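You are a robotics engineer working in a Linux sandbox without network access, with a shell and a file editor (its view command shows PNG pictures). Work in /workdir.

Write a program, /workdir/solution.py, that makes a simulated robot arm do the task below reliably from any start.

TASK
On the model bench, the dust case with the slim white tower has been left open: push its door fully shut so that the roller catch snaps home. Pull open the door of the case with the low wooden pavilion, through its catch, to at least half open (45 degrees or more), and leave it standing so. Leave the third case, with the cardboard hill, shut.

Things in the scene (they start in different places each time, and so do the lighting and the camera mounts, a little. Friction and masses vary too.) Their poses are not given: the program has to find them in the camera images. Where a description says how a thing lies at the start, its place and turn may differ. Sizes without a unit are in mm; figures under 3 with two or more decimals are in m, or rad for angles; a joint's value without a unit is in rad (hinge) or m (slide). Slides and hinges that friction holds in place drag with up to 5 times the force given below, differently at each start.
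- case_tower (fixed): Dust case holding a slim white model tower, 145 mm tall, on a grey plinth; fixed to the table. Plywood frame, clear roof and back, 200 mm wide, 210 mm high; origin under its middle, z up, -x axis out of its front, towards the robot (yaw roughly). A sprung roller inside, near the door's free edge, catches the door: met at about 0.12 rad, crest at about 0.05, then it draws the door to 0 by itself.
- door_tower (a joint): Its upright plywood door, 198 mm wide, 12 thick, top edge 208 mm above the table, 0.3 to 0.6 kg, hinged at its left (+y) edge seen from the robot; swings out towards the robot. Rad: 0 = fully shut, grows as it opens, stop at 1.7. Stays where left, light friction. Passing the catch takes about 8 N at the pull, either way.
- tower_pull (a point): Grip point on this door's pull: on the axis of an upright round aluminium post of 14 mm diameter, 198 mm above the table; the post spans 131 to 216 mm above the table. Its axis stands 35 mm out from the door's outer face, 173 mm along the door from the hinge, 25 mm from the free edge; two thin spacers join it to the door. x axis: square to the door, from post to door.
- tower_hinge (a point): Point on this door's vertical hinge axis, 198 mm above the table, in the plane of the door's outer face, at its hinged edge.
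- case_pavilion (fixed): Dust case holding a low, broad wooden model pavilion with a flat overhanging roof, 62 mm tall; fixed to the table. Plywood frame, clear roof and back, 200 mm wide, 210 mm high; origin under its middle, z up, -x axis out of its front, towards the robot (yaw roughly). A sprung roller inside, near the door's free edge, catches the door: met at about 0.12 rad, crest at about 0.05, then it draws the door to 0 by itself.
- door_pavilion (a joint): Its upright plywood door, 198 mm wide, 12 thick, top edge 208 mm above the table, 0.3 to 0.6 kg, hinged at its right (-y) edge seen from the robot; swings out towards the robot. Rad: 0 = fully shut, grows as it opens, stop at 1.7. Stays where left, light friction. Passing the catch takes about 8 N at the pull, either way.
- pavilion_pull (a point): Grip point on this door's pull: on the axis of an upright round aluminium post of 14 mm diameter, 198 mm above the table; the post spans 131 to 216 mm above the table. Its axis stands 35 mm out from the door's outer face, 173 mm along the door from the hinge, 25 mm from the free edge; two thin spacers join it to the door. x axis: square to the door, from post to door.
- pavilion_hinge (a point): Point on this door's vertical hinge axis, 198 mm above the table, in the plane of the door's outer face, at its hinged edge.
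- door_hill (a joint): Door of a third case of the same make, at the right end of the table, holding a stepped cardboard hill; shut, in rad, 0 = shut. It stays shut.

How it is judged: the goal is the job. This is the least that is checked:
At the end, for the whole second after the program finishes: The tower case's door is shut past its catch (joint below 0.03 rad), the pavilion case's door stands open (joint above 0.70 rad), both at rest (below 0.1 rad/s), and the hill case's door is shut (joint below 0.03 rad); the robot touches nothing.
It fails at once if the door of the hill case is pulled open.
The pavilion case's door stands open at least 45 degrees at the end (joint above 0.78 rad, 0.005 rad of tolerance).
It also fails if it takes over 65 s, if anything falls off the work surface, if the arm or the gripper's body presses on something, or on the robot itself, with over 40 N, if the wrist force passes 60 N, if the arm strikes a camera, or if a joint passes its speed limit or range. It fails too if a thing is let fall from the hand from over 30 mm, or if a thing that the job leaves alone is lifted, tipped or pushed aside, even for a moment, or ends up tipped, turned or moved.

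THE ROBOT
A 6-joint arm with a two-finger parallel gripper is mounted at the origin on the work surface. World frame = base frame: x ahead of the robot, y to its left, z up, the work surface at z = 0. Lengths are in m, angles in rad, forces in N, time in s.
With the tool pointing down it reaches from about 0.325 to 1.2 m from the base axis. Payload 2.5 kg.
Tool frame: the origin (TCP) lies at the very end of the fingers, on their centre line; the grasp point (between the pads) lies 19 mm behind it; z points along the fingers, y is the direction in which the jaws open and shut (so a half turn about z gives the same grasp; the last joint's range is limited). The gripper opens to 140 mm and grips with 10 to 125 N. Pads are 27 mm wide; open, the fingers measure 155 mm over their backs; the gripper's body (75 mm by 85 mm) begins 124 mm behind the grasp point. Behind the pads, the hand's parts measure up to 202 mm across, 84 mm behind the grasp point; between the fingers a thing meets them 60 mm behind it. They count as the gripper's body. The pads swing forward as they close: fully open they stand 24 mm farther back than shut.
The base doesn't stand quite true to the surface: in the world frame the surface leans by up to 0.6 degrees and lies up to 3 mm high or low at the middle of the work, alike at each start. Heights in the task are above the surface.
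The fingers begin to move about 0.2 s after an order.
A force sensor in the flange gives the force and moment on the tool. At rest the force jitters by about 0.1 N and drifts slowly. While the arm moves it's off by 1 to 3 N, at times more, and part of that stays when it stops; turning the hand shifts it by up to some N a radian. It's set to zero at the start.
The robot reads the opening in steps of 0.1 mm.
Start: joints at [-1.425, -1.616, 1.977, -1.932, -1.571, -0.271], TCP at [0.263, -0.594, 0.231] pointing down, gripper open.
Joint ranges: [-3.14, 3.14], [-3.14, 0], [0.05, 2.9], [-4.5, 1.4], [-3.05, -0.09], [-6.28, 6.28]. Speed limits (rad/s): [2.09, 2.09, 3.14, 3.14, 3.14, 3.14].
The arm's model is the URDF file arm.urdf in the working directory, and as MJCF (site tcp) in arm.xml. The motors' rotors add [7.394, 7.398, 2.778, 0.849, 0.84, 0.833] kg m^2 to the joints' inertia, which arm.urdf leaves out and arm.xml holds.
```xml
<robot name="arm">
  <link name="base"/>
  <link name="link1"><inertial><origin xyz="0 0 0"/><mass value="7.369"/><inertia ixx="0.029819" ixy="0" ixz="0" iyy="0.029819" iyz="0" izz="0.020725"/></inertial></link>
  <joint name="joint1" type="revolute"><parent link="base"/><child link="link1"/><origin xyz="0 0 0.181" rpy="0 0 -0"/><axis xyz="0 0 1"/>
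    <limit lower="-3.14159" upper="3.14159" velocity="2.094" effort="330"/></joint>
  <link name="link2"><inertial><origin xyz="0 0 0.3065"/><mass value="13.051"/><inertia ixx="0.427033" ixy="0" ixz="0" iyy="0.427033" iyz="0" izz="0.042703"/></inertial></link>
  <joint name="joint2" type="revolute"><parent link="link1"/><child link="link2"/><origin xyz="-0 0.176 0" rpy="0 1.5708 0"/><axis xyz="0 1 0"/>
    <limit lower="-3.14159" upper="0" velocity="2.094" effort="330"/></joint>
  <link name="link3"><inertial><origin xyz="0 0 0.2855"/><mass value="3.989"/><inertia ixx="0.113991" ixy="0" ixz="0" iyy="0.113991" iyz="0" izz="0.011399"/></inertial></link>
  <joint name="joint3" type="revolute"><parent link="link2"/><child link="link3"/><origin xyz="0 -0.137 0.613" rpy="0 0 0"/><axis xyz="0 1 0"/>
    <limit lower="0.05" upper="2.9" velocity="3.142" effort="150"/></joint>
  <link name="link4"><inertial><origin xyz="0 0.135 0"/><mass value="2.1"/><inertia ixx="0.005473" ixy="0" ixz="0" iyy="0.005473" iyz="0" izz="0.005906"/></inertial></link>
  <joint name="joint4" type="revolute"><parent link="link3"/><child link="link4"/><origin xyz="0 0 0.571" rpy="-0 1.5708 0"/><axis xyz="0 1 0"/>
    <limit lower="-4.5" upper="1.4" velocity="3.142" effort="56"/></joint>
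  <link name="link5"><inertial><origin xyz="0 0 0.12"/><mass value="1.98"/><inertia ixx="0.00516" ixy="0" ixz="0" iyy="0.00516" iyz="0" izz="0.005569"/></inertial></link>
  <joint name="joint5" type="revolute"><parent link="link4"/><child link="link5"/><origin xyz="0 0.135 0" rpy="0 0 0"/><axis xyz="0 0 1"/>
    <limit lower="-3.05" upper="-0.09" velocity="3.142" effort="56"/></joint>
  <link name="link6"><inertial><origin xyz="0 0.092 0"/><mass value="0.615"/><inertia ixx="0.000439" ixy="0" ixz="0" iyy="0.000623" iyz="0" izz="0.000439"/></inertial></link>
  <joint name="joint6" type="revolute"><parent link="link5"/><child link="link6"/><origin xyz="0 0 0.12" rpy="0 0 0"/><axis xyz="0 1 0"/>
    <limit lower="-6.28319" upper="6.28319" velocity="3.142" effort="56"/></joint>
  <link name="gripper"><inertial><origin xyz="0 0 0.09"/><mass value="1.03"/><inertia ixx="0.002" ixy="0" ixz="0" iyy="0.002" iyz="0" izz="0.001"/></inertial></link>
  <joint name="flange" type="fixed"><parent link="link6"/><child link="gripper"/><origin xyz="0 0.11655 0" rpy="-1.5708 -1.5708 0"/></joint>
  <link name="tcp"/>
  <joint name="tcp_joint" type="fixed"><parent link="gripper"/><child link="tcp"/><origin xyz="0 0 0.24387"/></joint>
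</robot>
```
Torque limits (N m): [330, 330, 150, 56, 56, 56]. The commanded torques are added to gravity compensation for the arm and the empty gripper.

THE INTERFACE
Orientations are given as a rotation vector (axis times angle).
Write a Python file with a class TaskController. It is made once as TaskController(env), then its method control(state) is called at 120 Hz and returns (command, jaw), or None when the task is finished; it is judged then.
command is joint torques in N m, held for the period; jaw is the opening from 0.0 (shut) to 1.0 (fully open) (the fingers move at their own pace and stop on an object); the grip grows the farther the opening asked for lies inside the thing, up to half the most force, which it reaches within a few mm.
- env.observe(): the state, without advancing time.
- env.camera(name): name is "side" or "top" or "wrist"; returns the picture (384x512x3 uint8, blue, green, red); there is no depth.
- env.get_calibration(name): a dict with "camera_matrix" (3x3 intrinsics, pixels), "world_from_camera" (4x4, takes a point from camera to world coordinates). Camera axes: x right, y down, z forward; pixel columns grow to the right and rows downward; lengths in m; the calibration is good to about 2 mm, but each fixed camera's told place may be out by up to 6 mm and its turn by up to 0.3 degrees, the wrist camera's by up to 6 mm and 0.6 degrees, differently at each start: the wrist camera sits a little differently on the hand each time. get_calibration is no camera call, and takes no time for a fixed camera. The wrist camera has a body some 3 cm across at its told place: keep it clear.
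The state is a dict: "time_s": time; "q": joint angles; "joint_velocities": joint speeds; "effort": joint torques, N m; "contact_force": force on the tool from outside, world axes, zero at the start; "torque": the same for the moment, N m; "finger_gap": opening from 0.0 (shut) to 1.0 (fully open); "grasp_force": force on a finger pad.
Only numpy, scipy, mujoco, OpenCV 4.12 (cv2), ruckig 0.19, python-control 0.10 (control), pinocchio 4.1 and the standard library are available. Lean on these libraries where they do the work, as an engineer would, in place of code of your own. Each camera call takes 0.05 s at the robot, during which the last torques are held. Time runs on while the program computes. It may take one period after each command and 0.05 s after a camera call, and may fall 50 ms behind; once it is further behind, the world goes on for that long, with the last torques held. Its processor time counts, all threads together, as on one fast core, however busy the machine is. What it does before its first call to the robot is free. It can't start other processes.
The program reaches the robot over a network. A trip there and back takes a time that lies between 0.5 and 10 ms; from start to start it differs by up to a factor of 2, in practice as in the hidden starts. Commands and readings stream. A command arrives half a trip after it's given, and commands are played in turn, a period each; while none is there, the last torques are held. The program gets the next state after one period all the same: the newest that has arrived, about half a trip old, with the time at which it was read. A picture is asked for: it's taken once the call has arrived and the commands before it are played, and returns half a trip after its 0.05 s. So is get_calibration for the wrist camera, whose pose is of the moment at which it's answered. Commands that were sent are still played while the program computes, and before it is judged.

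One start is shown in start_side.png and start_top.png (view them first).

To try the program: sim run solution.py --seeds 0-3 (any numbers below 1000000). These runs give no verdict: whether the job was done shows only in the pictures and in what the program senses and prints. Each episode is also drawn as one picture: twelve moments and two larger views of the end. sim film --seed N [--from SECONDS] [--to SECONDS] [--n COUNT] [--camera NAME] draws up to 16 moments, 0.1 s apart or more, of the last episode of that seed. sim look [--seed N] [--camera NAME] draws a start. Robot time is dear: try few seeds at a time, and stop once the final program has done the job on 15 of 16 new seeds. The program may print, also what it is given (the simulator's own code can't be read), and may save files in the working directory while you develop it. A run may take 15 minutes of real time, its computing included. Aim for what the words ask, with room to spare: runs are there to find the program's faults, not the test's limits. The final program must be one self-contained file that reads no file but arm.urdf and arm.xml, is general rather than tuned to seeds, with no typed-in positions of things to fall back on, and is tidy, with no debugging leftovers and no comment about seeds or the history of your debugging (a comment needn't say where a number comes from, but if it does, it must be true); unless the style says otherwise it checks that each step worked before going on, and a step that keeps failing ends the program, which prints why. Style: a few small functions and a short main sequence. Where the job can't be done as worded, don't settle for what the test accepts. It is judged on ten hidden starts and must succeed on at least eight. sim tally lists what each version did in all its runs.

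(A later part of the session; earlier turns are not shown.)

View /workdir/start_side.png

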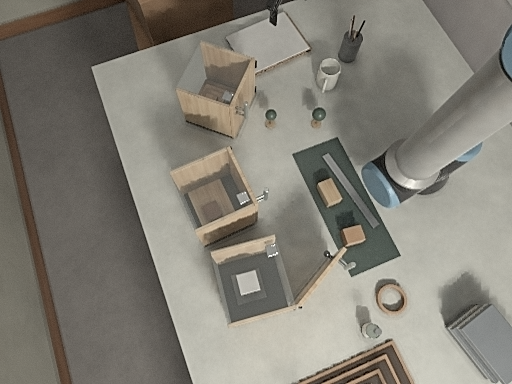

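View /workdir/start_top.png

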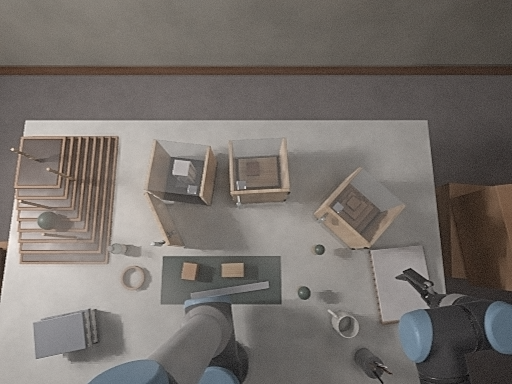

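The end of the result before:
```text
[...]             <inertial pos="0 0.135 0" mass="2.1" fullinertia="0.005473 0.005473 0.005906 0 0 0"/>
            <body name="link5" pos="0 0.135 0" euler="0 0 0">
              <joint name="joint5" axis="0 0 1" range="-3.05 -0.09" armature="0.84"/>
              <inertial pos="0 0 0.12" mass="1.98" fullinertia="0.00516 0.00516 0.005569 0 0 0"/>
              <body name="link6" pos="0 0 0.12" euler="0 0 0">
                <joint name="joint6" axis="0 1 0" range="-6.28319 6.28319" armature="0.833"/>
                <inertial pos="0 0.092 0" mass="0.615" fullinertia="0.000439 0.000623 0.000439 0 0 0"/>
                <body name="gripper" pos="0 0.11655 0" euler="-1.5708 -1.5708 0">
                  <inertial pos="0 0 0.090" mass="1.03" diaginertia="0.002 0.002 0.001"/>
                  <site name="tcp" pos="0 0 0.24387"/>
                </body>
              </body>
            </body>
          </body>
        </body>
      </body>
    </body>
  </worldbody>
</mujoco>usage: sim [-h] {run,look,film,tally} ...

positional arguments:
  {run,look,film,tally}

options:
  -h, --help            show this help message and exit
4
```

```bash
cd /workdir; for c in run look film tally; do sim $c --help; done; for s in 1 2 3; do sim look --seed $s; done; ls pics; python3 -c "import matplotlib; print(matplotlib.__version__)"
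```

```text
usage: sim run [-h] [--seeds SEEDS] [--film] program

positional arguments:
  program

options:
  -h, --help     show this help message and exit
  --seeds SEEDS
  --film
usage: sim look [-h] [--seed SEED] [--camera CAMERA]

options:
  -h, --help       show this help message and exit
  --seed SEED
  --camera CAMERA
usage: sim film [-h] [--seed SEED] [--from START] [--to STOP] [--n N]
                [--camera CAMERA]

options:
  -h, --help       show this help message and exit
  --seed SEED
  --from START
  --to STOP
  --n N
  --camera CAMERA
usage: sim tally [-h] [program]

positional arguments:
  program

options:
  -h, --help  show this help message and exit
picture: /workdir/pics/look_1.png
picture: /workdir/pics/look_2.png
picture: /workdir/pics/look_3.png
look_1.png
look_2.png
look_3.png
3.11.2
```

View /workdir/pics/look_1.png

View /workdir/pics/look_2.png

View /workdir/pics/look_3.png

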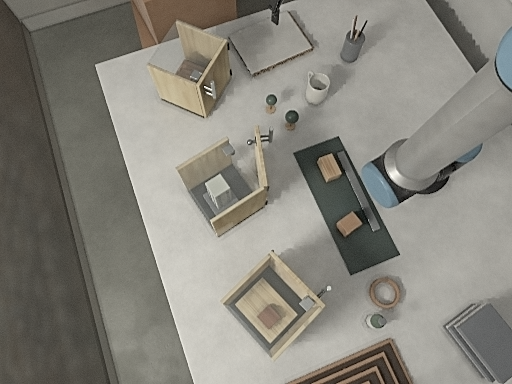

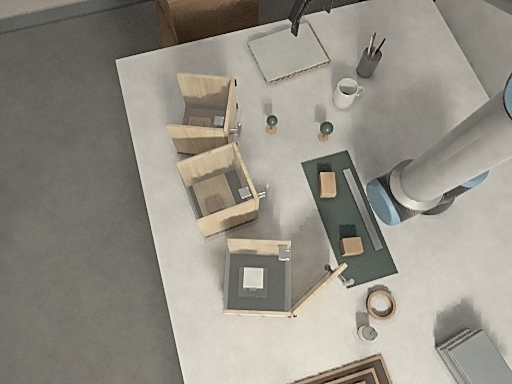

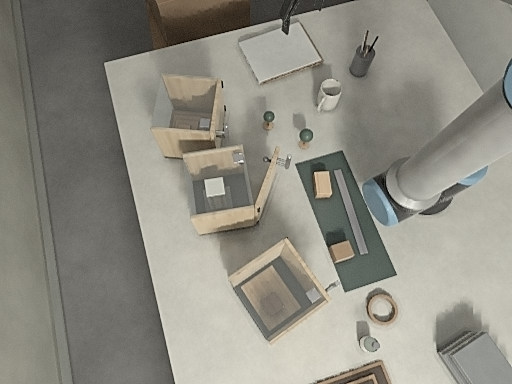

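```bash
cd /workdir; mkdir -p dev/look; for s in 0 1 2 3 4 5 6 7 8 9 10 11; do sim look --seed $s --camera top >/dev/null; cp pics/look_$s*.png dev/look/ 2>/dev/null; done; ls pics dev/look; sim look --seed 1 --camera wrist
```

```text
dev/look:
look_1.png
look_10.png
look_11.png
look_2.png
look_3.png
look_4.png
look_5.png
look_6.png
look_7.png
look_8.png
look_9.png

pics:
look_1.png
look_10.png
look_11.png
look_12.png
look_13.png
look_14.png
look_15.png
look_2.png
look_3.png
look_4.png
look_5.png
look_6.png
look_7.png
look_8.png
look_9.png
picture: /workdir/pics/look_16.png
```

```bash
cd /workdir; rm -r dev/look; python3 -c "
import cv2,numpy as np
ims=[cv2.imread(f'pics/look_{i}.png') for i in range(4,16)]
print(ims[0].shape)
cv2.imwrite('dev/m.png',np.vstack([np.hstack(ims[i:i+3]) for i in range(0,12,3)]))"
```

View /workdir/dev/m.png

View /workdir/pics/look_16.png

```text
(384, 512, 3)
```

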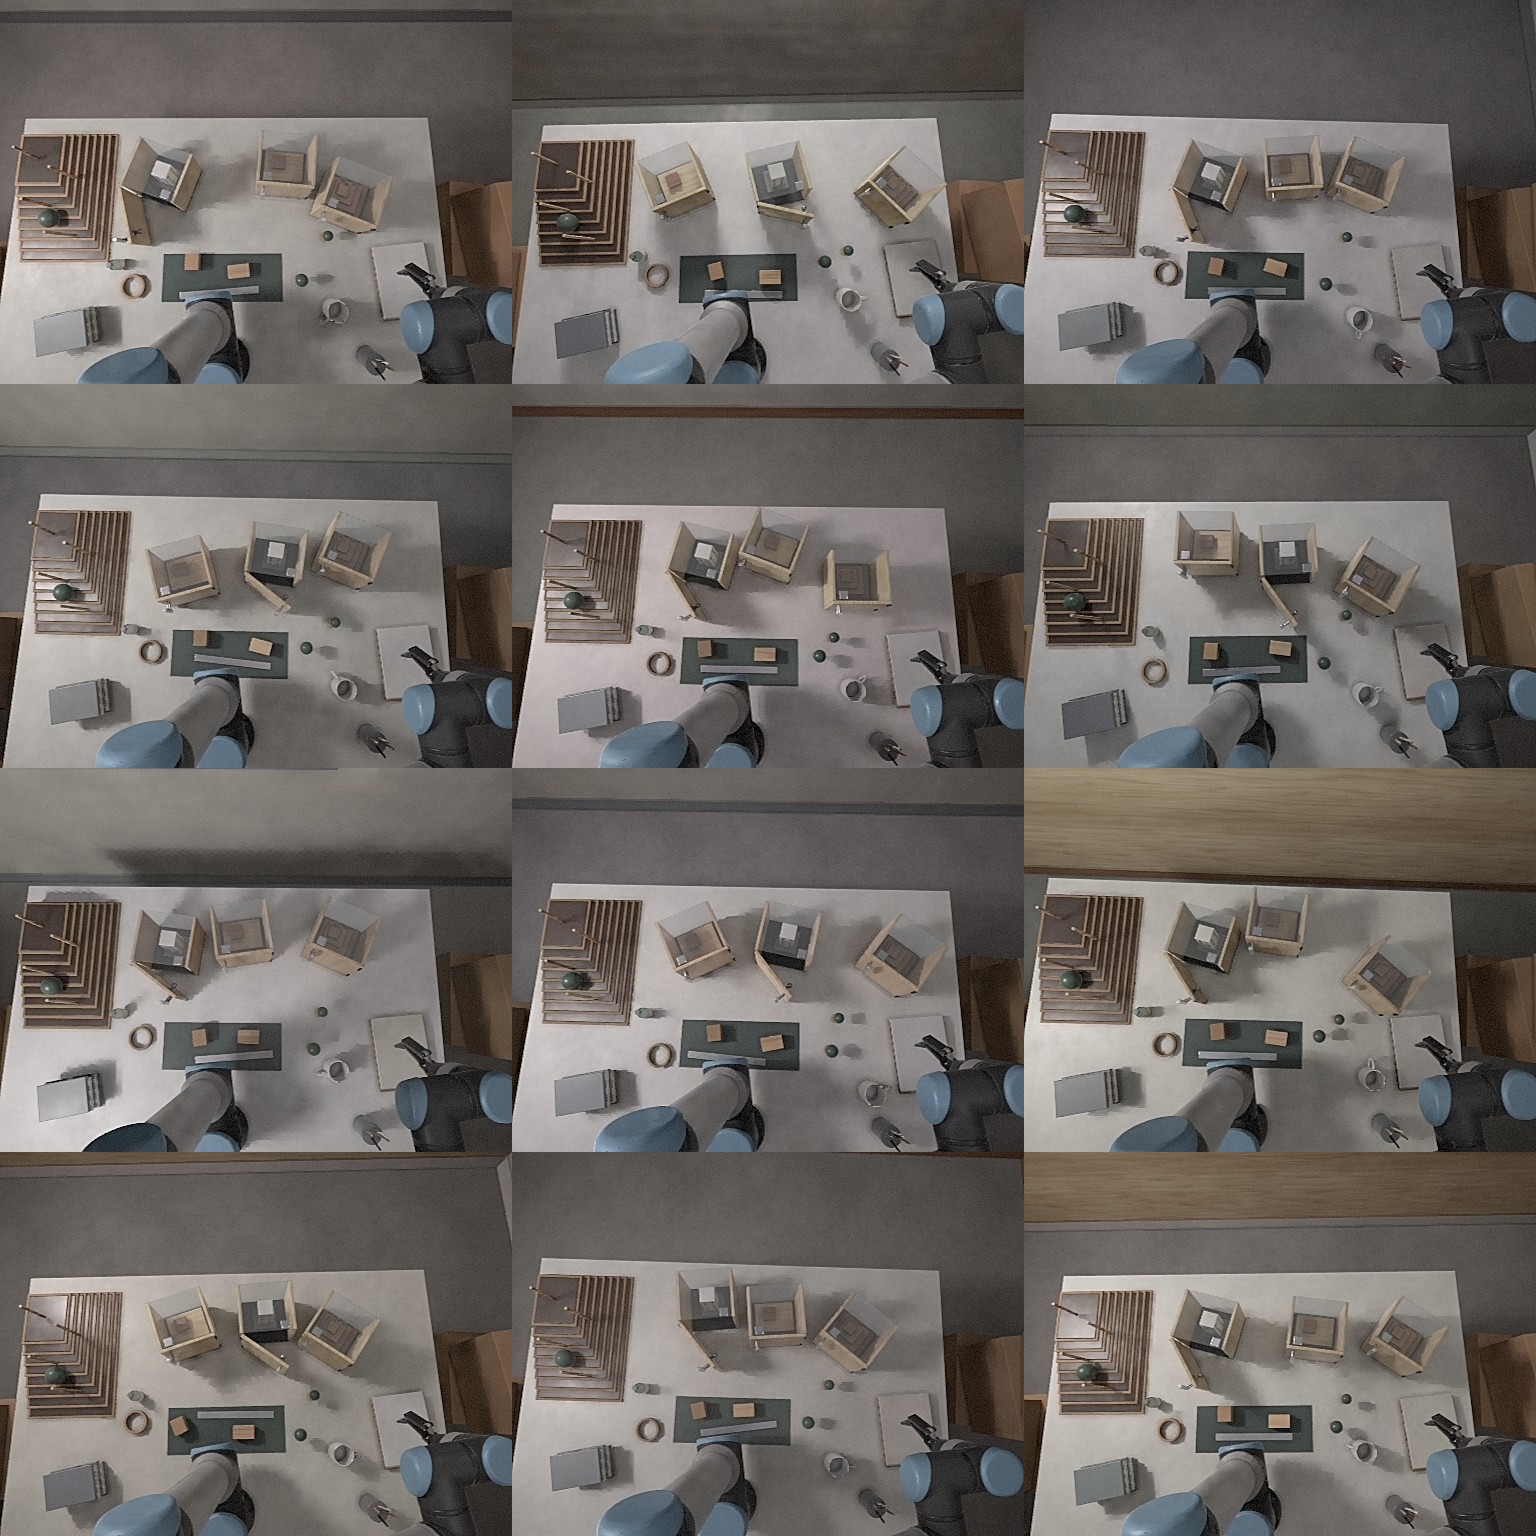

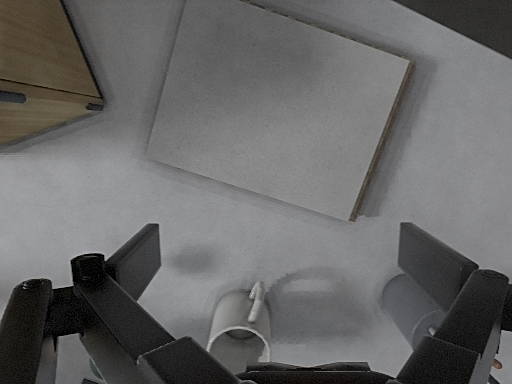

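```bash
cd /workdir; mkdir -p dev/data; cat > dev/probe0.py <<'E'
import numpy as np, pickle, time
class TaskController:
    def __init__(s, env):
        s.env=env; s.n=0
        np.set_printoptions(precision=4,suppress=True)
        d={}
        for c in ("side","top","wrist"):
            d[c]=(env.camera(c),env.get_calibration(c)); print(c,d[c][1])
        d['st']=env.observe(); print(d['st'])
        pickle.dump(d,open('/workdir/dev/data/p0.pkl','wb'))
    def control(s,st):
        s.n+=1
        if s.n%40==0: print(st['time_s'],st['q'],st['joint_velocities'],st['effort'],st['contact_force'],st['finger_gap'])
        if s.n>240: return None
        return np.zeros(6),0.3
E
sim run dev/probe0.py --seeds 0
```

```text
seed 0: ran (3.45 s)
  peaks (forces smoothed over 0.04 s; joint_speed as a share of its limit): {'wrist_N': 0.41, 'joint_speed': 0.0}
  printed:
    side {'camera_matrix': array([[376.6203,   0.    , 250.6093],
           [  0.    , 376.6203, 189.8117],
           [  0.    ,   0.    ,   1.    ]]), 'world_from_camera': array([[-0.9473,  0.3003, -0.1113,  0.7229],
           [ 0.32  ,  0.9011, -0.2926,  0.2161],
           [ 0.0124, -0.3128, -0.9498,  1.2164],
           [ 0.    ,  0.    ,  0.    ,  1.    ]])}
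    top {'camera_matrix': array([[317.7703,   0.    , 255.125 ],
           [  0.    , 317.7703, 195.3978],
           [  0.    ,   0.    ,   1.    ]]), 'world_from_camera': array([[-0.0073, -0.9823,  0.1872,  0.3831],
           [-1.    ,  0.0084,  0.0052, -0.1236],
           [-0.0067, -0.1872, -0.9823,  1.2608],
           [ 0.    ,  0.    ,  0.    ,  1.    ]])}
    wrist {'camera_matrix': array([[354.021 ,   0.    , 258.8539],
           [  0.    , 354.021 , 196.4807],
           [  0.    ,   0.    ,   1.    ]]), 'world_from_camera': array([[-0.9145, -0.3962, -0.0821,  0.3055],
           [-0.4047,  0.8952,  0.1866, -0.6493],
           [-0.0005,  0.2039, -0.979 ,  0.454 ],
           [ 0.    ,  0.    ,  0.    ,  1.    ]])}
    {'time_s': 0.15, 'q': array([-1.425 , -1.6159,  1.9783, -1.9316, -1.5708, -0.271 ]), 'joint_velocities': array([ 0.0001, -0.0001, -0.0003,  0.0002,  0.0006, -0.0005]), 'effort': array([ -0.4552, -39.6054, -44.7989,  -4.2068,   0.0053,   0.0076]), 'contact_force': array([-0.0159,  0.0865, -0.1244]), 'torque': array([ 0.0038,  0.013 , -0.0016]), 'grasp_force': 0.0, 'finger_gap': 0.9998071428571427}
    0.475 [-1.425  -1.6159  1.9782 -1.9317 -1.5708 -0.271 ] [-0.0004 -0.0001 -0.0009  0.0001  0.0004  0.0002] [ -0.3565 -39.635  -44.7753  -4.3702   0.0501   0.06  ] [ 0.0381 -0.3347 -0.7474] 0.7962714285714284
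    0.8083 [-1.425  -1.6159  1.9781 -1.9317 -1.5707 -0.271 ] [0.0001 0.0004 0.0001 0.0004 0.0003 0.0002] [ -0.3969 -39.6434 -44.844   -4.2637   0.0283   0.0018] [ 0.1434 -0.2843 -0.1168] 0.2998428571428571
    1.1417 [-1.425  -1.6158  1.978  -1.9317 -1.5706 -0.271 ] [ 0.0002  0.0001  0.0005  0.0005  0.0003 -0.0006] [ -0.34   -39.5608 -44.8514  -4.2313  -0.0694   0.0285] [ 0.2112 -0.1436 -0.311 ] 0.2998428571428571
    1.475 [-1.425  -1.6158  1.978  -1.9317 -1.5705 -0.271 ] [ 0.0001  0.0005 -0.0002 -0.0001  0.0007  0.0005] [ -0.3247 -39.6494 -44.8159  -4.3132  -0.0775   0.0143] [ 0.0984 -0.1402 -0.3046] 0.2998428571428571
    1.8083 [-1.4249 -1.6156  1.9779 -1.9317 -1.5704 -0.271 ] [ 0.0003  0.0006 -0.0002 -0.0006  0.0006  0.0002] [ -0.2856 -39.594  -44.8147  -4.3267  -0.0693  -0.0078] [ 0.4075  0.1139 -0.2151] 0.2998428571428571
    2.1417 [-1.4249 -1.6155  1.9778 -1.9318 -1.5703 -0.271 ] [ 0.0007  0.0001 -0.0003 -0.0006  0.      0.0002] [ -0.3422 -39.5986 -44.7561  -4.3646   0.0383  -0.0359] [ 0.584   0.2471 -0.3116] 0.2998428571428571
seed 0 drawn, picture: /workdir/pics/film_1_0.png
1 run
```

```bash
cd /workdir; cat > dev/t.py <<'E'
import pickle,mujoco,numpy as np,cv2
np.set_printoptions(precision=4,suppress=True)
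d=pickle.load(open('dev/data/p0.pkl','rb'))
m=mujoco.MjModel.from_xml_path('arm.xml');D=mujoco.MjData(m);D.qpos[:]=d['st']['q'];mujoco.mj_forward(m,D)
T=np.eye(4);T[:3,:3]=D.site_xmat[0].reshape(3,3);T[:3,3]=D.site_xpos[0];print(T)
print(np.linalg.inv(T)@d['wrist'][1]['world_from_camera'])
def back(c,uv,z):
    K=d[c][1]['camera_matrix'];W=d[c][1]['world_from_camera']
    r=W[:3,:3]@np.linalg.solve(K,[*uv,1]);return W[:3,3]+r*(z-W[2,3])/r[2]
for uv in [(122,182),(200,168),(257,180),(310,205),(375,225),(128,243)]: print(uv,back('top',uv,.21))
a=cv2.resize(d['top'][0][100:280,90:430],None,fx=4,fy=4,interpolation=cv2.INTER_CUBIC)
b=cv2.resize(d['side'][0][20:384,100:440],None,fx=4,fy=4,interpolation=cv2.INTER_CUBIC)
cv2.imwrite('dev/a.png',a);cv2.imwrite('dev/b.png',b)
E
python3 dev/t.py
```

View /workdir/dev/a.png

View /workdir/dev/b.png

```text
[[ 0.4048 -0.9144 -0.0002  0.2631]
 [-0.9144 -0.4048  0.0015 -0.5938]
 [-0.0015 -0.0004 -1.      0.2304]
 [ 0.      0.      0.      1.    ]]
[[-0.0002 -0.9793 -0.2024  0.0676]
 [ 1.     -0.0002 -0.0001 -0.0165]
 [ 0.0001 -0.2024  0.9793 -0.2237]
 [ 0.      0.      0.      1.    ]]
(122, 182) [0.6336 0.3346 0.21  ]
(200, 168) [0.6805 0.0701 0.21  ]
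(257, 180) [ 0.6365 -0.1249  0.21  ]
(310, 205) [ 0.5491 -0.3013  0.21  ]
(375, 225) [ 0.4805 -0.5129  0.21  ]
(128, 243) [0.4279 0.3002 0.21  ]
```

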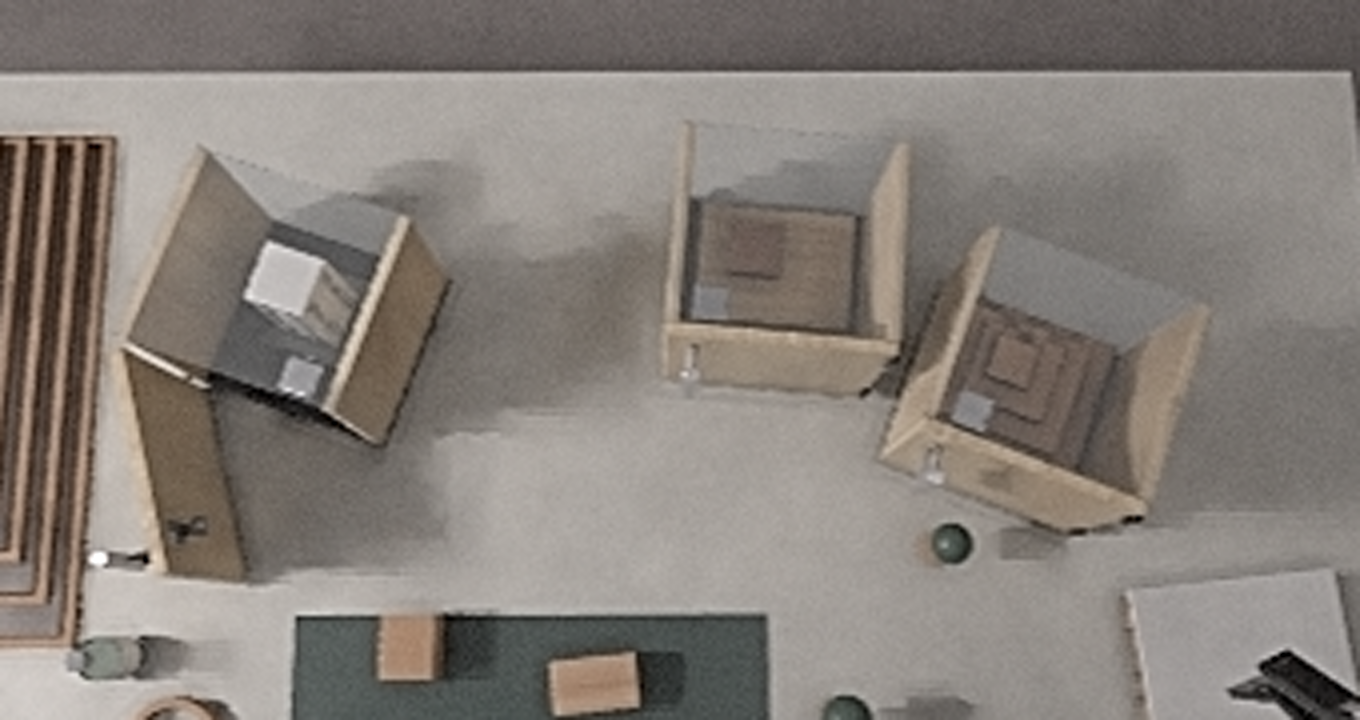

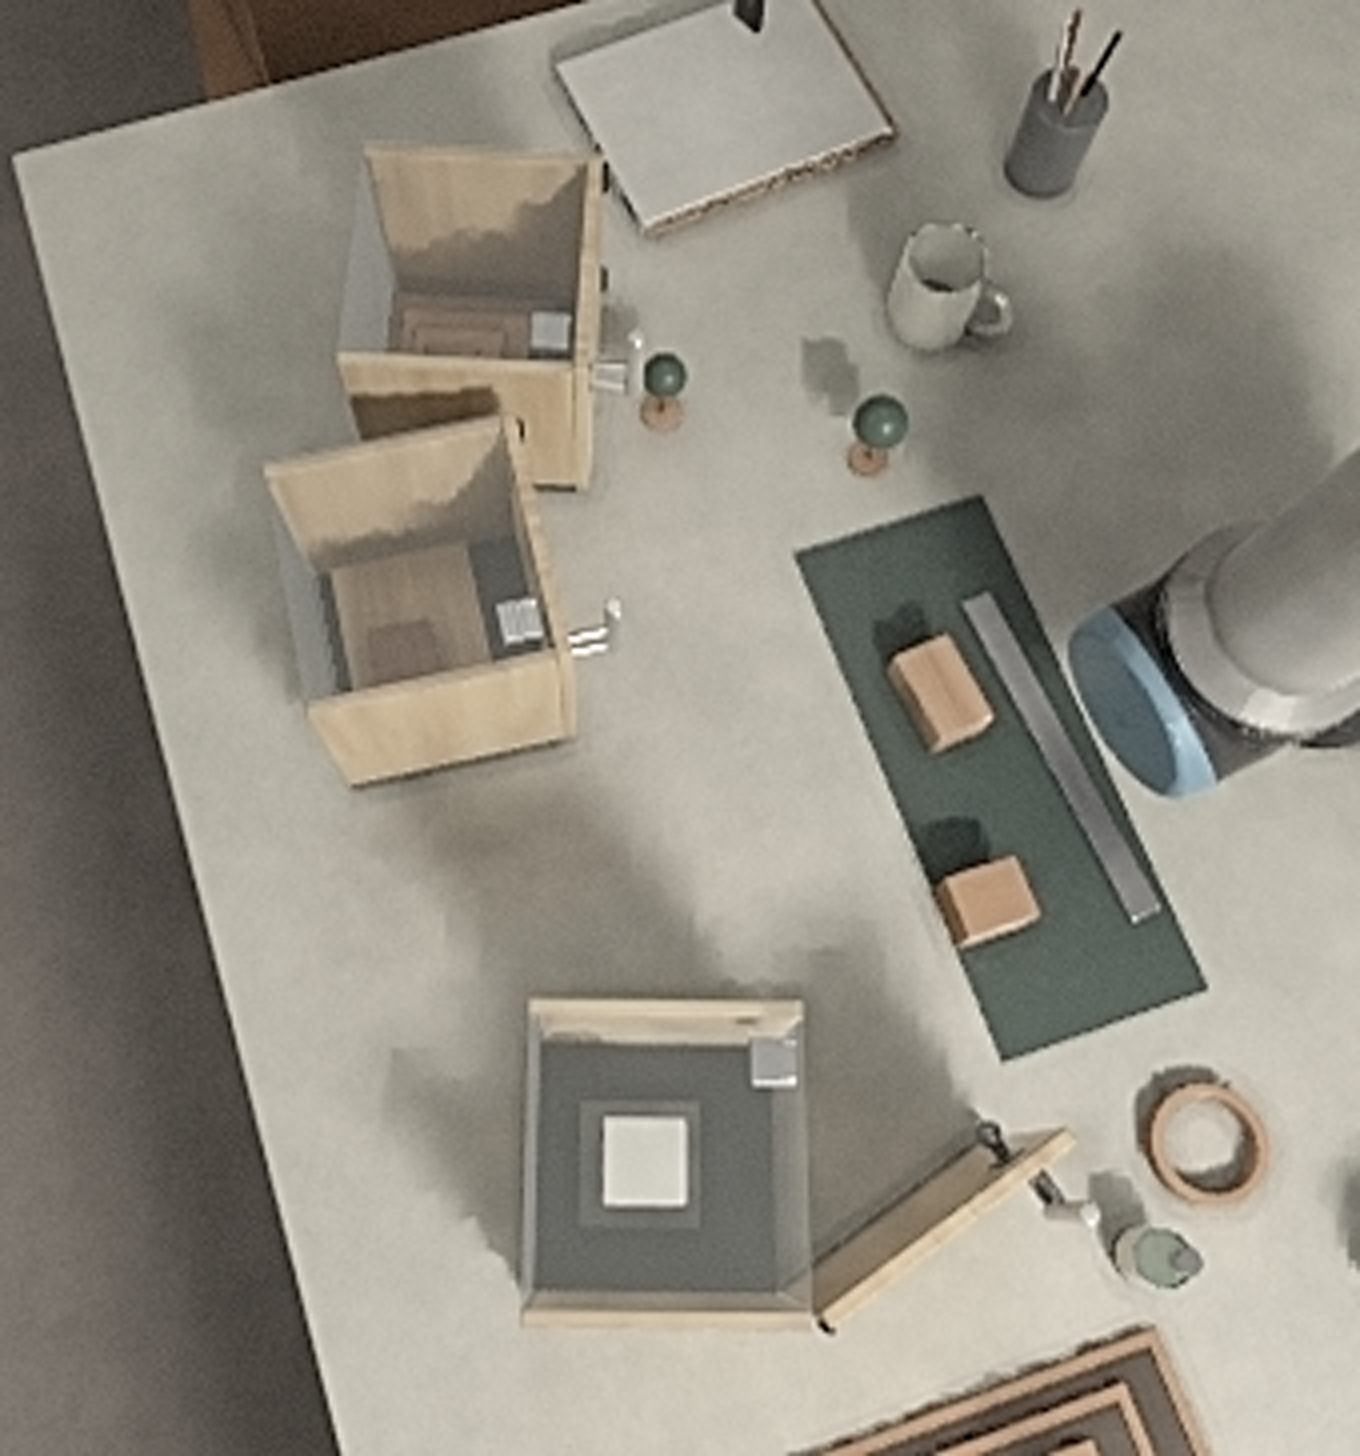

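```bash
cd /workdir; cat > dev/probe1.py <<'E'
import numpy as np, pickle, time, mujoco, glob
from ruckig import Ruckig, InputParameter, Trajectory
from scipy.spatial.transform import Rotation as Rot
DT=1/120
class TaskController:
    def __init__(s, env):
        s.env=env
        s.m=mujoco.MjModel.from_xml_path('arm.xml'); s.d=mujoco.MjData(s.m)
        s.st=env.observe(); s.qd=s.st['q'].copy(); s.I=np.zeros(6); s.jaw=1.0
        s.log=[]; s.pics=[]; s.g=s.main()
    def fk(s,q):
        s.d.qpos[:]=q; mujoco.mj_kinematics(s.m,s.d); mujoco.mj_comPos(s.m,s.d)
        J=np.zeros((6,6)); mujoco.mj_jacSite(s.m,s.d,J[:3],J[3:],0)
        return s.d.site_xpos[0].copy(), s.d.site_xmat[0].reshape(3,3).copy(), J
    def ik(s,p,yaw,q):
        c,n=np.cos(yaw),np.sin(yaw); R=np.array([[c,n,0],[n,-c,0],[0,0,-1]])
        for i in range(30):
            x,r,J=s.fk(q); e=np.r_[p-x,Rot.from_matrix(R@r.T).as_rotvec()]
            if abs(e).max()<1e-6: break
            dq=np.linalg.solve(J,e); q=q+dq*min(1,.3/abs(dq).max())
        return q
    def servo(s,q,v,a):
        st=s.st; s.qd=q
        s.d.qpos[:]=st['q']; mujoco.mj_forward(s.m,s.d); M=np.zeros((6,6)); mujoco.mj_fullM(s.m,M,s.d.qM) if hasattr(s.d,'qM') else mujoco.mj_fullM(s.m,s.d,M)
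        e=q-st['q']; s.I+=e*DT
        tau=M@(a+324*e+30*(v-st['joint_velocities'])+1200*s.I)
        s.log.append(np.r_[st['time_s'],st['q'],st['joint_velocities'],q,v,a,tau,st['contact_force'],st['effort']])
        return tau
    def move(s,q,vm=1.0):
        i=InputParameter(6); i.current_position=list(s.qd); i.target_position=list(q)
        i.max_velocity=[vm]*6;i.max_acceleration=[2]*6;i.max_jerk=[10]*6
        t=Trajectory(6); Ruckig(6).calculate(i,t)
        for k in np.arange(0,t.duration+.4,DT):
            yield s.servo(*map(np.array,t.at_time(min(k,t.duration))))
    def snap(s,c):
        s.pics.append((c,s.env.camera(c),s.env.get_calibration(c),s.st['q']))
    def main(s):
        s.snap('side'); s.snap('top')
        for az,r,z in [(-1.15,.65,.42),(-.7,.62,.42),(-.35,.62,.42),(0,.62,.42),(.35,.62,.42),(.3,.5,.42),(-.2,.5,.42)]:
            yield from s.move(s.ik(np.array([r*np.cos(az),r*np.sin(az),z]),az,s.qd))
            s.snap('wrist')
        n=len(glob.glob('/workdir/dev/data/s*.pkl'))
        pickle.dump((s.pics,np.array(s.log)),open(f'/workdir/dev/data/s{time.time_ns()}.pkl','wb'))
    def control(s,st):
        s.st=st
        t=next(s.g,None)
        return None if t is None else (t,s.jaw)
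E
python3 -c "import mujoco;print(mujoco.__version__, mujoco.mj_fullM.__doc__)"; sim run dev/probe1.py --seeds 1; ls dev/data
```

```text
3.10.0 mj_fullM(m: mujoco._structs.MjModel, d: mujoco._structs.MjData, dst: typing.Annotated[numpy.typing.NDArray[numpy.float64], "[m, n]", "flags.writeable", "flags.c_contiguous"]) -> None

Convert sparse inertia matrix into full (i.e. dense) matrix.

seed 1: stopped at 0.10 s: the program stopped with an error, or used up its computing time (0.1 s)
  peaks (forces smoothed over 0.04 s; joint_speed as a share of its limit): {'wrist_N': 0.03, 'joint_speed': 0.0}
  printed:
    Traceback (most recent call last):
      File "/workdir/dev/probe1.py", line 46, in control
        t=next(s.g,None)
      File "/workdir/dev/probe1.py", line 40, in main
        yield from s.move(s.ik(np.array([r*np.cos(az),r*np.sin(az),z]),az,s.qd))
      File "/workdir/dev/probe1.py", line 34, in move
        yield s.servo(*map(np.array,t.at_time(min(k,t.duration))))
              ~~~~~~~^^^^^^^^^^^^^^^^^^^^^^^^^^^^^^^^^^^^^^^^^^^^^
      File "/workdir/dev/probe1.py", line 24, in servo
        s.d.qpos[:]=st['q']; mujoco.mj_forward(s.m,s.d); M=np.zeros((6,6)); mujoco.mj_fullM(s.m,M,s.d.qM) if hasattr(s.d,'qM') else mujoco.mj_fullM(s.m,s.d,M)
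                                                                            ~~~~~~~~~~~~~~~^^^^^^^^^^^^^^
    TypeError: mj_fullM(): incompatible function arguments. The following argument types are supported:
        1. (m: mujoco._structs.MjModel, d: mujoco._structs.MjData, dst: typing.Annotated[numpy.typing.NDArray[numpy.float64], "[m, n]", "flags.writeable", "flags.c_contiguous"]) -> None
    
    Invoked with: <mujoco._structs.MjModel object at 0x7fb926c1efb0>, array([[0., 0., 0., 0., 0., 0.],
           [0., 0., 0., 0., 0., 0.],
           [0., 0., 0., 0., 0., 0.],
           [0., 0., 0., 0., 0., 0.],
           [0., 0., 0., 0., 0., 0.],
           [0., 0., 0., 0., 0., 0.]]), array([ 1.03415694e+01,  1.32003223e+01, -1.14422871e+00,  5.77350637e+00,
            1.74526764e+00,  2.64362616e-01,  9.63420171e-01,  4.01103214e-01,
            2.23737476e-01,  4.69808677e-02,  8.97156150e-01,  1.17896460e-07,
            6.42765214e-07,  6.14649420e-07,  1.68578493e-01,  8.34623000e-01,
           -1.98108487e-08,  6.73603213e-08,  1.33494775e-07, -6.73981943e-08,
           -1.62299799e-03])
1 run
p0.pkl
```

```bash
cd /workdir; sed -i "s/mujoco.mj_fullM(s.m,M,s.d.qM) if hasattr(s.d,'qM') else //" dev/probe1.py; sim run dev/probe1.py --seeds 1; ls dev/data
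```

```text
seed 1: ran (12.08 s)
  peaks (forces smoothed over 0.04 s; joint_speed as a share of its limit): {'wrist_N': 2.08, 'joint_speed': 0.39}
seed 1 drawn, picture: /workdir/pics/film_3_1.png
1 run
p0.pkl
s1799217484004987355.pkl
```

```bash
cd /workdir; mv dev/data/s1*.pkl dev/data/seed1.pkl; cat > dev/t.py <<'E'
import pickle,numpy as np,cv2,matplotlib.pyplot as plt
P,L=pickle.load(open('dev/data/seed1.pkl','rb'))
ims=[p[1] for p in P]
cv2.imwrite('dev/a.png',np.vstack([np.hstack(ims[i:i+3]) for i in range(0,9,3)]))
t=L[:,0];q,v,qd,vd,ad,tau=[L[:,1+6*i:7+6*i] for i in range(6)];F=L[:,37:40]
import mujoco
m=mujoco.MjModel.from_xml_path('arm.xml');d=mujoco.MjData(m);M=np.zeros((6,6));r=[]
for i in range(len(t)):
    d.qpos[:]=q[i];mujoco.mj_forward(m,d);mujoco.mj_fullM(m,d,M);r.append(tau[i]-M@ad[i])
r=np.array(r)
f,ax=plt.subplots(6,3,figsize=(18,14))
for j in range(6):
    ax[j,0].plot(t,(qd-q)[:,j]*1e3);ax[j,1].plot(t,r[:,j]);ax[j,1].plot(t,vd[:,j]*10);ax[j,2].plot(v[:,j],r[:,j],'.')
plt.tight_layout();plt.savefig('dev/b.png',dpi=80)
print(np.unique(np.round(np.diff(t),4),return_counts=True))
E
python3 dev/t.py
```

View /workdir/dev/a.png

View /workdir/dev/b.png

```text
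(array([0.0083, 0.0084, 0.0583, 0.0584, 0.0667, 0.1083]), array([822, 409,   2,   3,   1,   1]))
```

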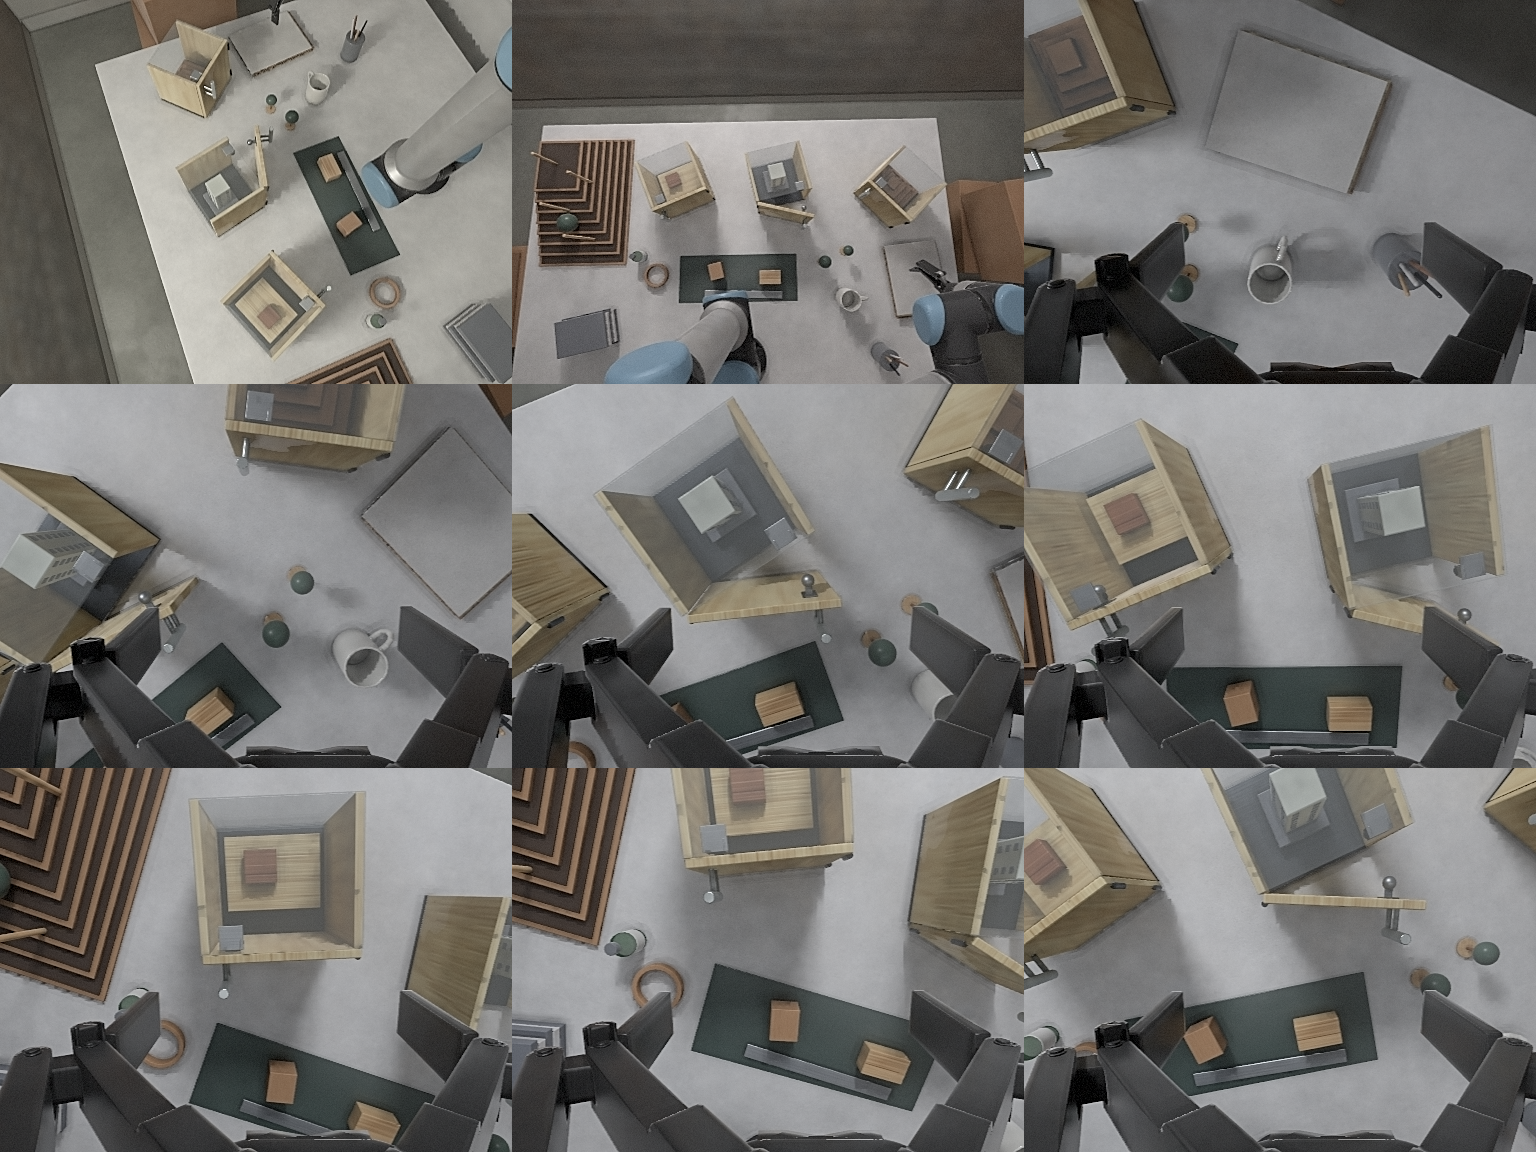

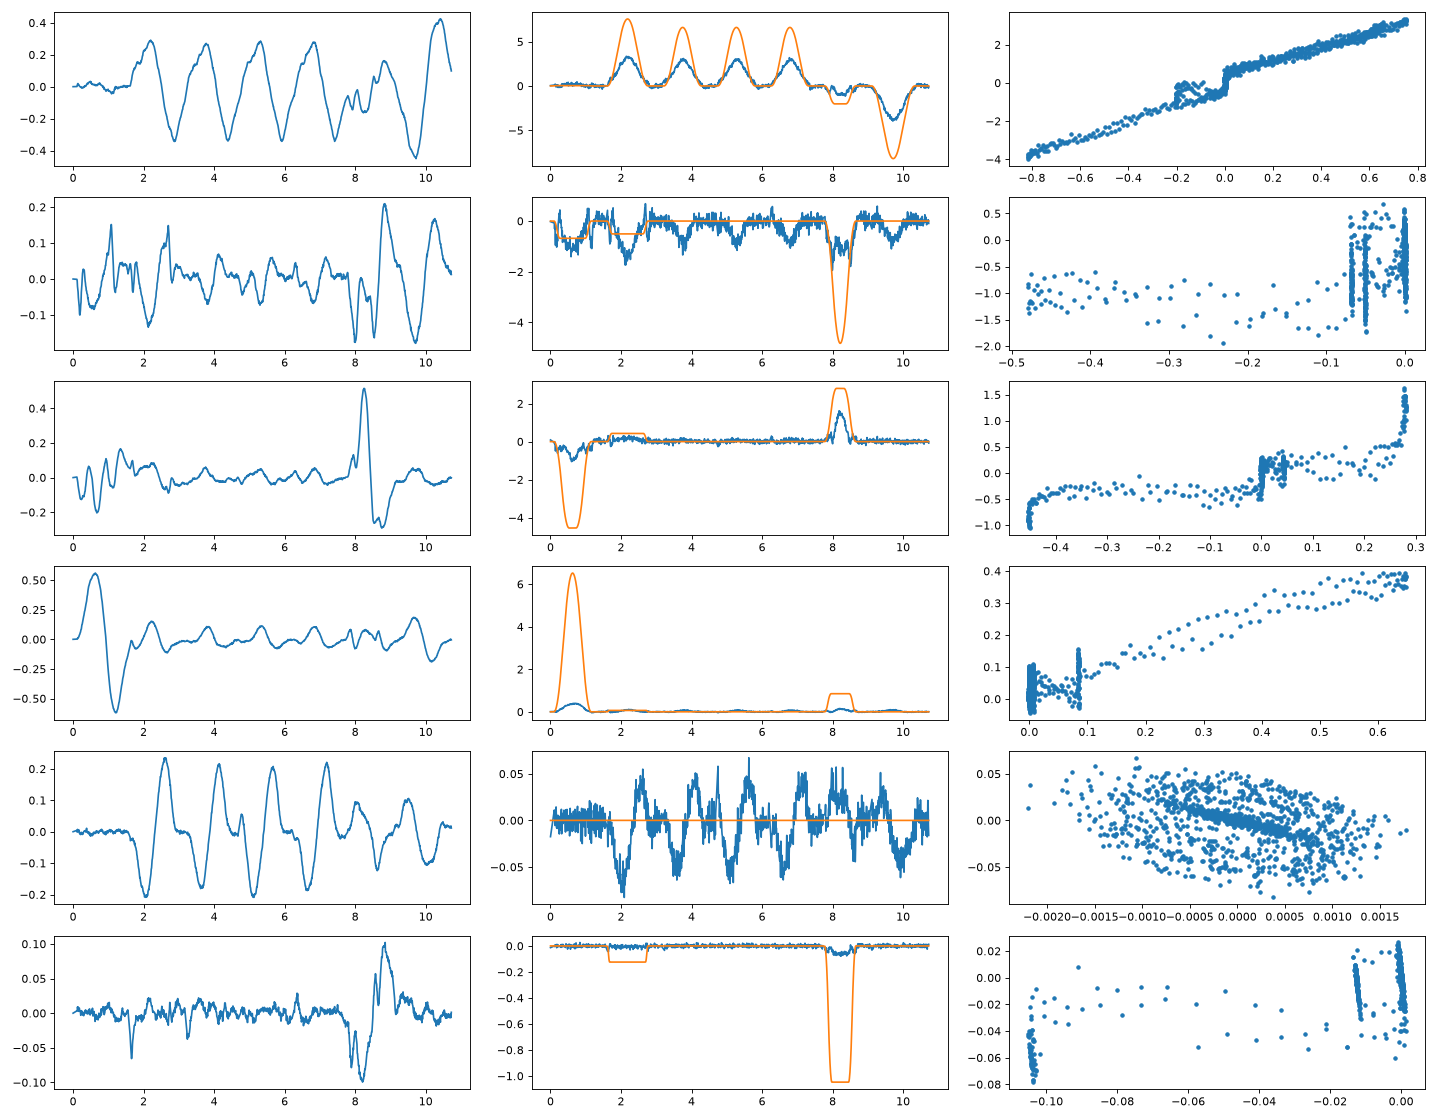

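```bash
cd /workdir; for s in 0 4 6 10; do sim run dev/probe1.py --seeds $s | head -2; mv dev/data/s1*.pkl dev/data/seed$s.pkl; done
cat > dev/t.py <<'E'
import pickle,numpy as np,cv2
def rect(p,z,x0,x1,y0,y1,res):
    K=p[2]['camera_matrix'];W=np.linalg.inv(p[2]['world_from_camera'])
    A=np.array([[0,-res,x1],[-res,0,y1],[0,0,z],[0,0,1]])
    H=K@W[:3]@A
    return cv2.warpPerspective(p[1],H,(int((y1-y0)/res),int((x1-x0)/res)),flags=cv2.INTER_CUBIC|cv2.WARP_INVERSE_MAP)
P,L=pickle.load(open('dev/data/seed1.pkl','rb'))
ims=[rect(P[i],.21,.4,.85,.0,.45,.001) for i in (0,1,5,6,7,8)]
cv2.imwrite('dev/a.png',np.vstack([np.hstack(ims[i:i+3]) for i in range(0,6,3)]))
cv2.imwrite('dev/b.png',np.hstack([cv2.resize(P[6][1][10:240,170:390],None,fx=4,fy=4,interpolation=cv2.INTER_CUBIC),cv2.resize(P[4][1][20:250,120:340],None,fx=4,fy=4,interpolation=cv2.INTER_CUBIC)]))
E
python3 dev/t.py
```

View /workdir/dev/a.png

View /workdir/dev/b.png

```text
seed 0: ran (12.08 s)
  peaks (forces smoothed over 0.04 s; joint_speed as a share of its limit): {'wrist_N': 2.09, 'joint_speed': 0.39}
seed 4: ran (12.08 s)
  peaks (forces smoothed over 0.04 s; joint_speed as a share of its limit): {'wrist_N': 2.08, 'joint_speed': 0.39}
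seed 6: ran (12.08 s)
  peaks (forces smoothed over 0.04 s; joint_speed as a share of its limit): {'wrist_N': 2.08, 'joint_speed': 0.39}
seed 10: ran (12.08 s)
  peaks (forces smoothed over 0.04 s; joint_speed as a share of its limit): {'wrist_N': 2.08, 'joint_speed': 0.39}
```

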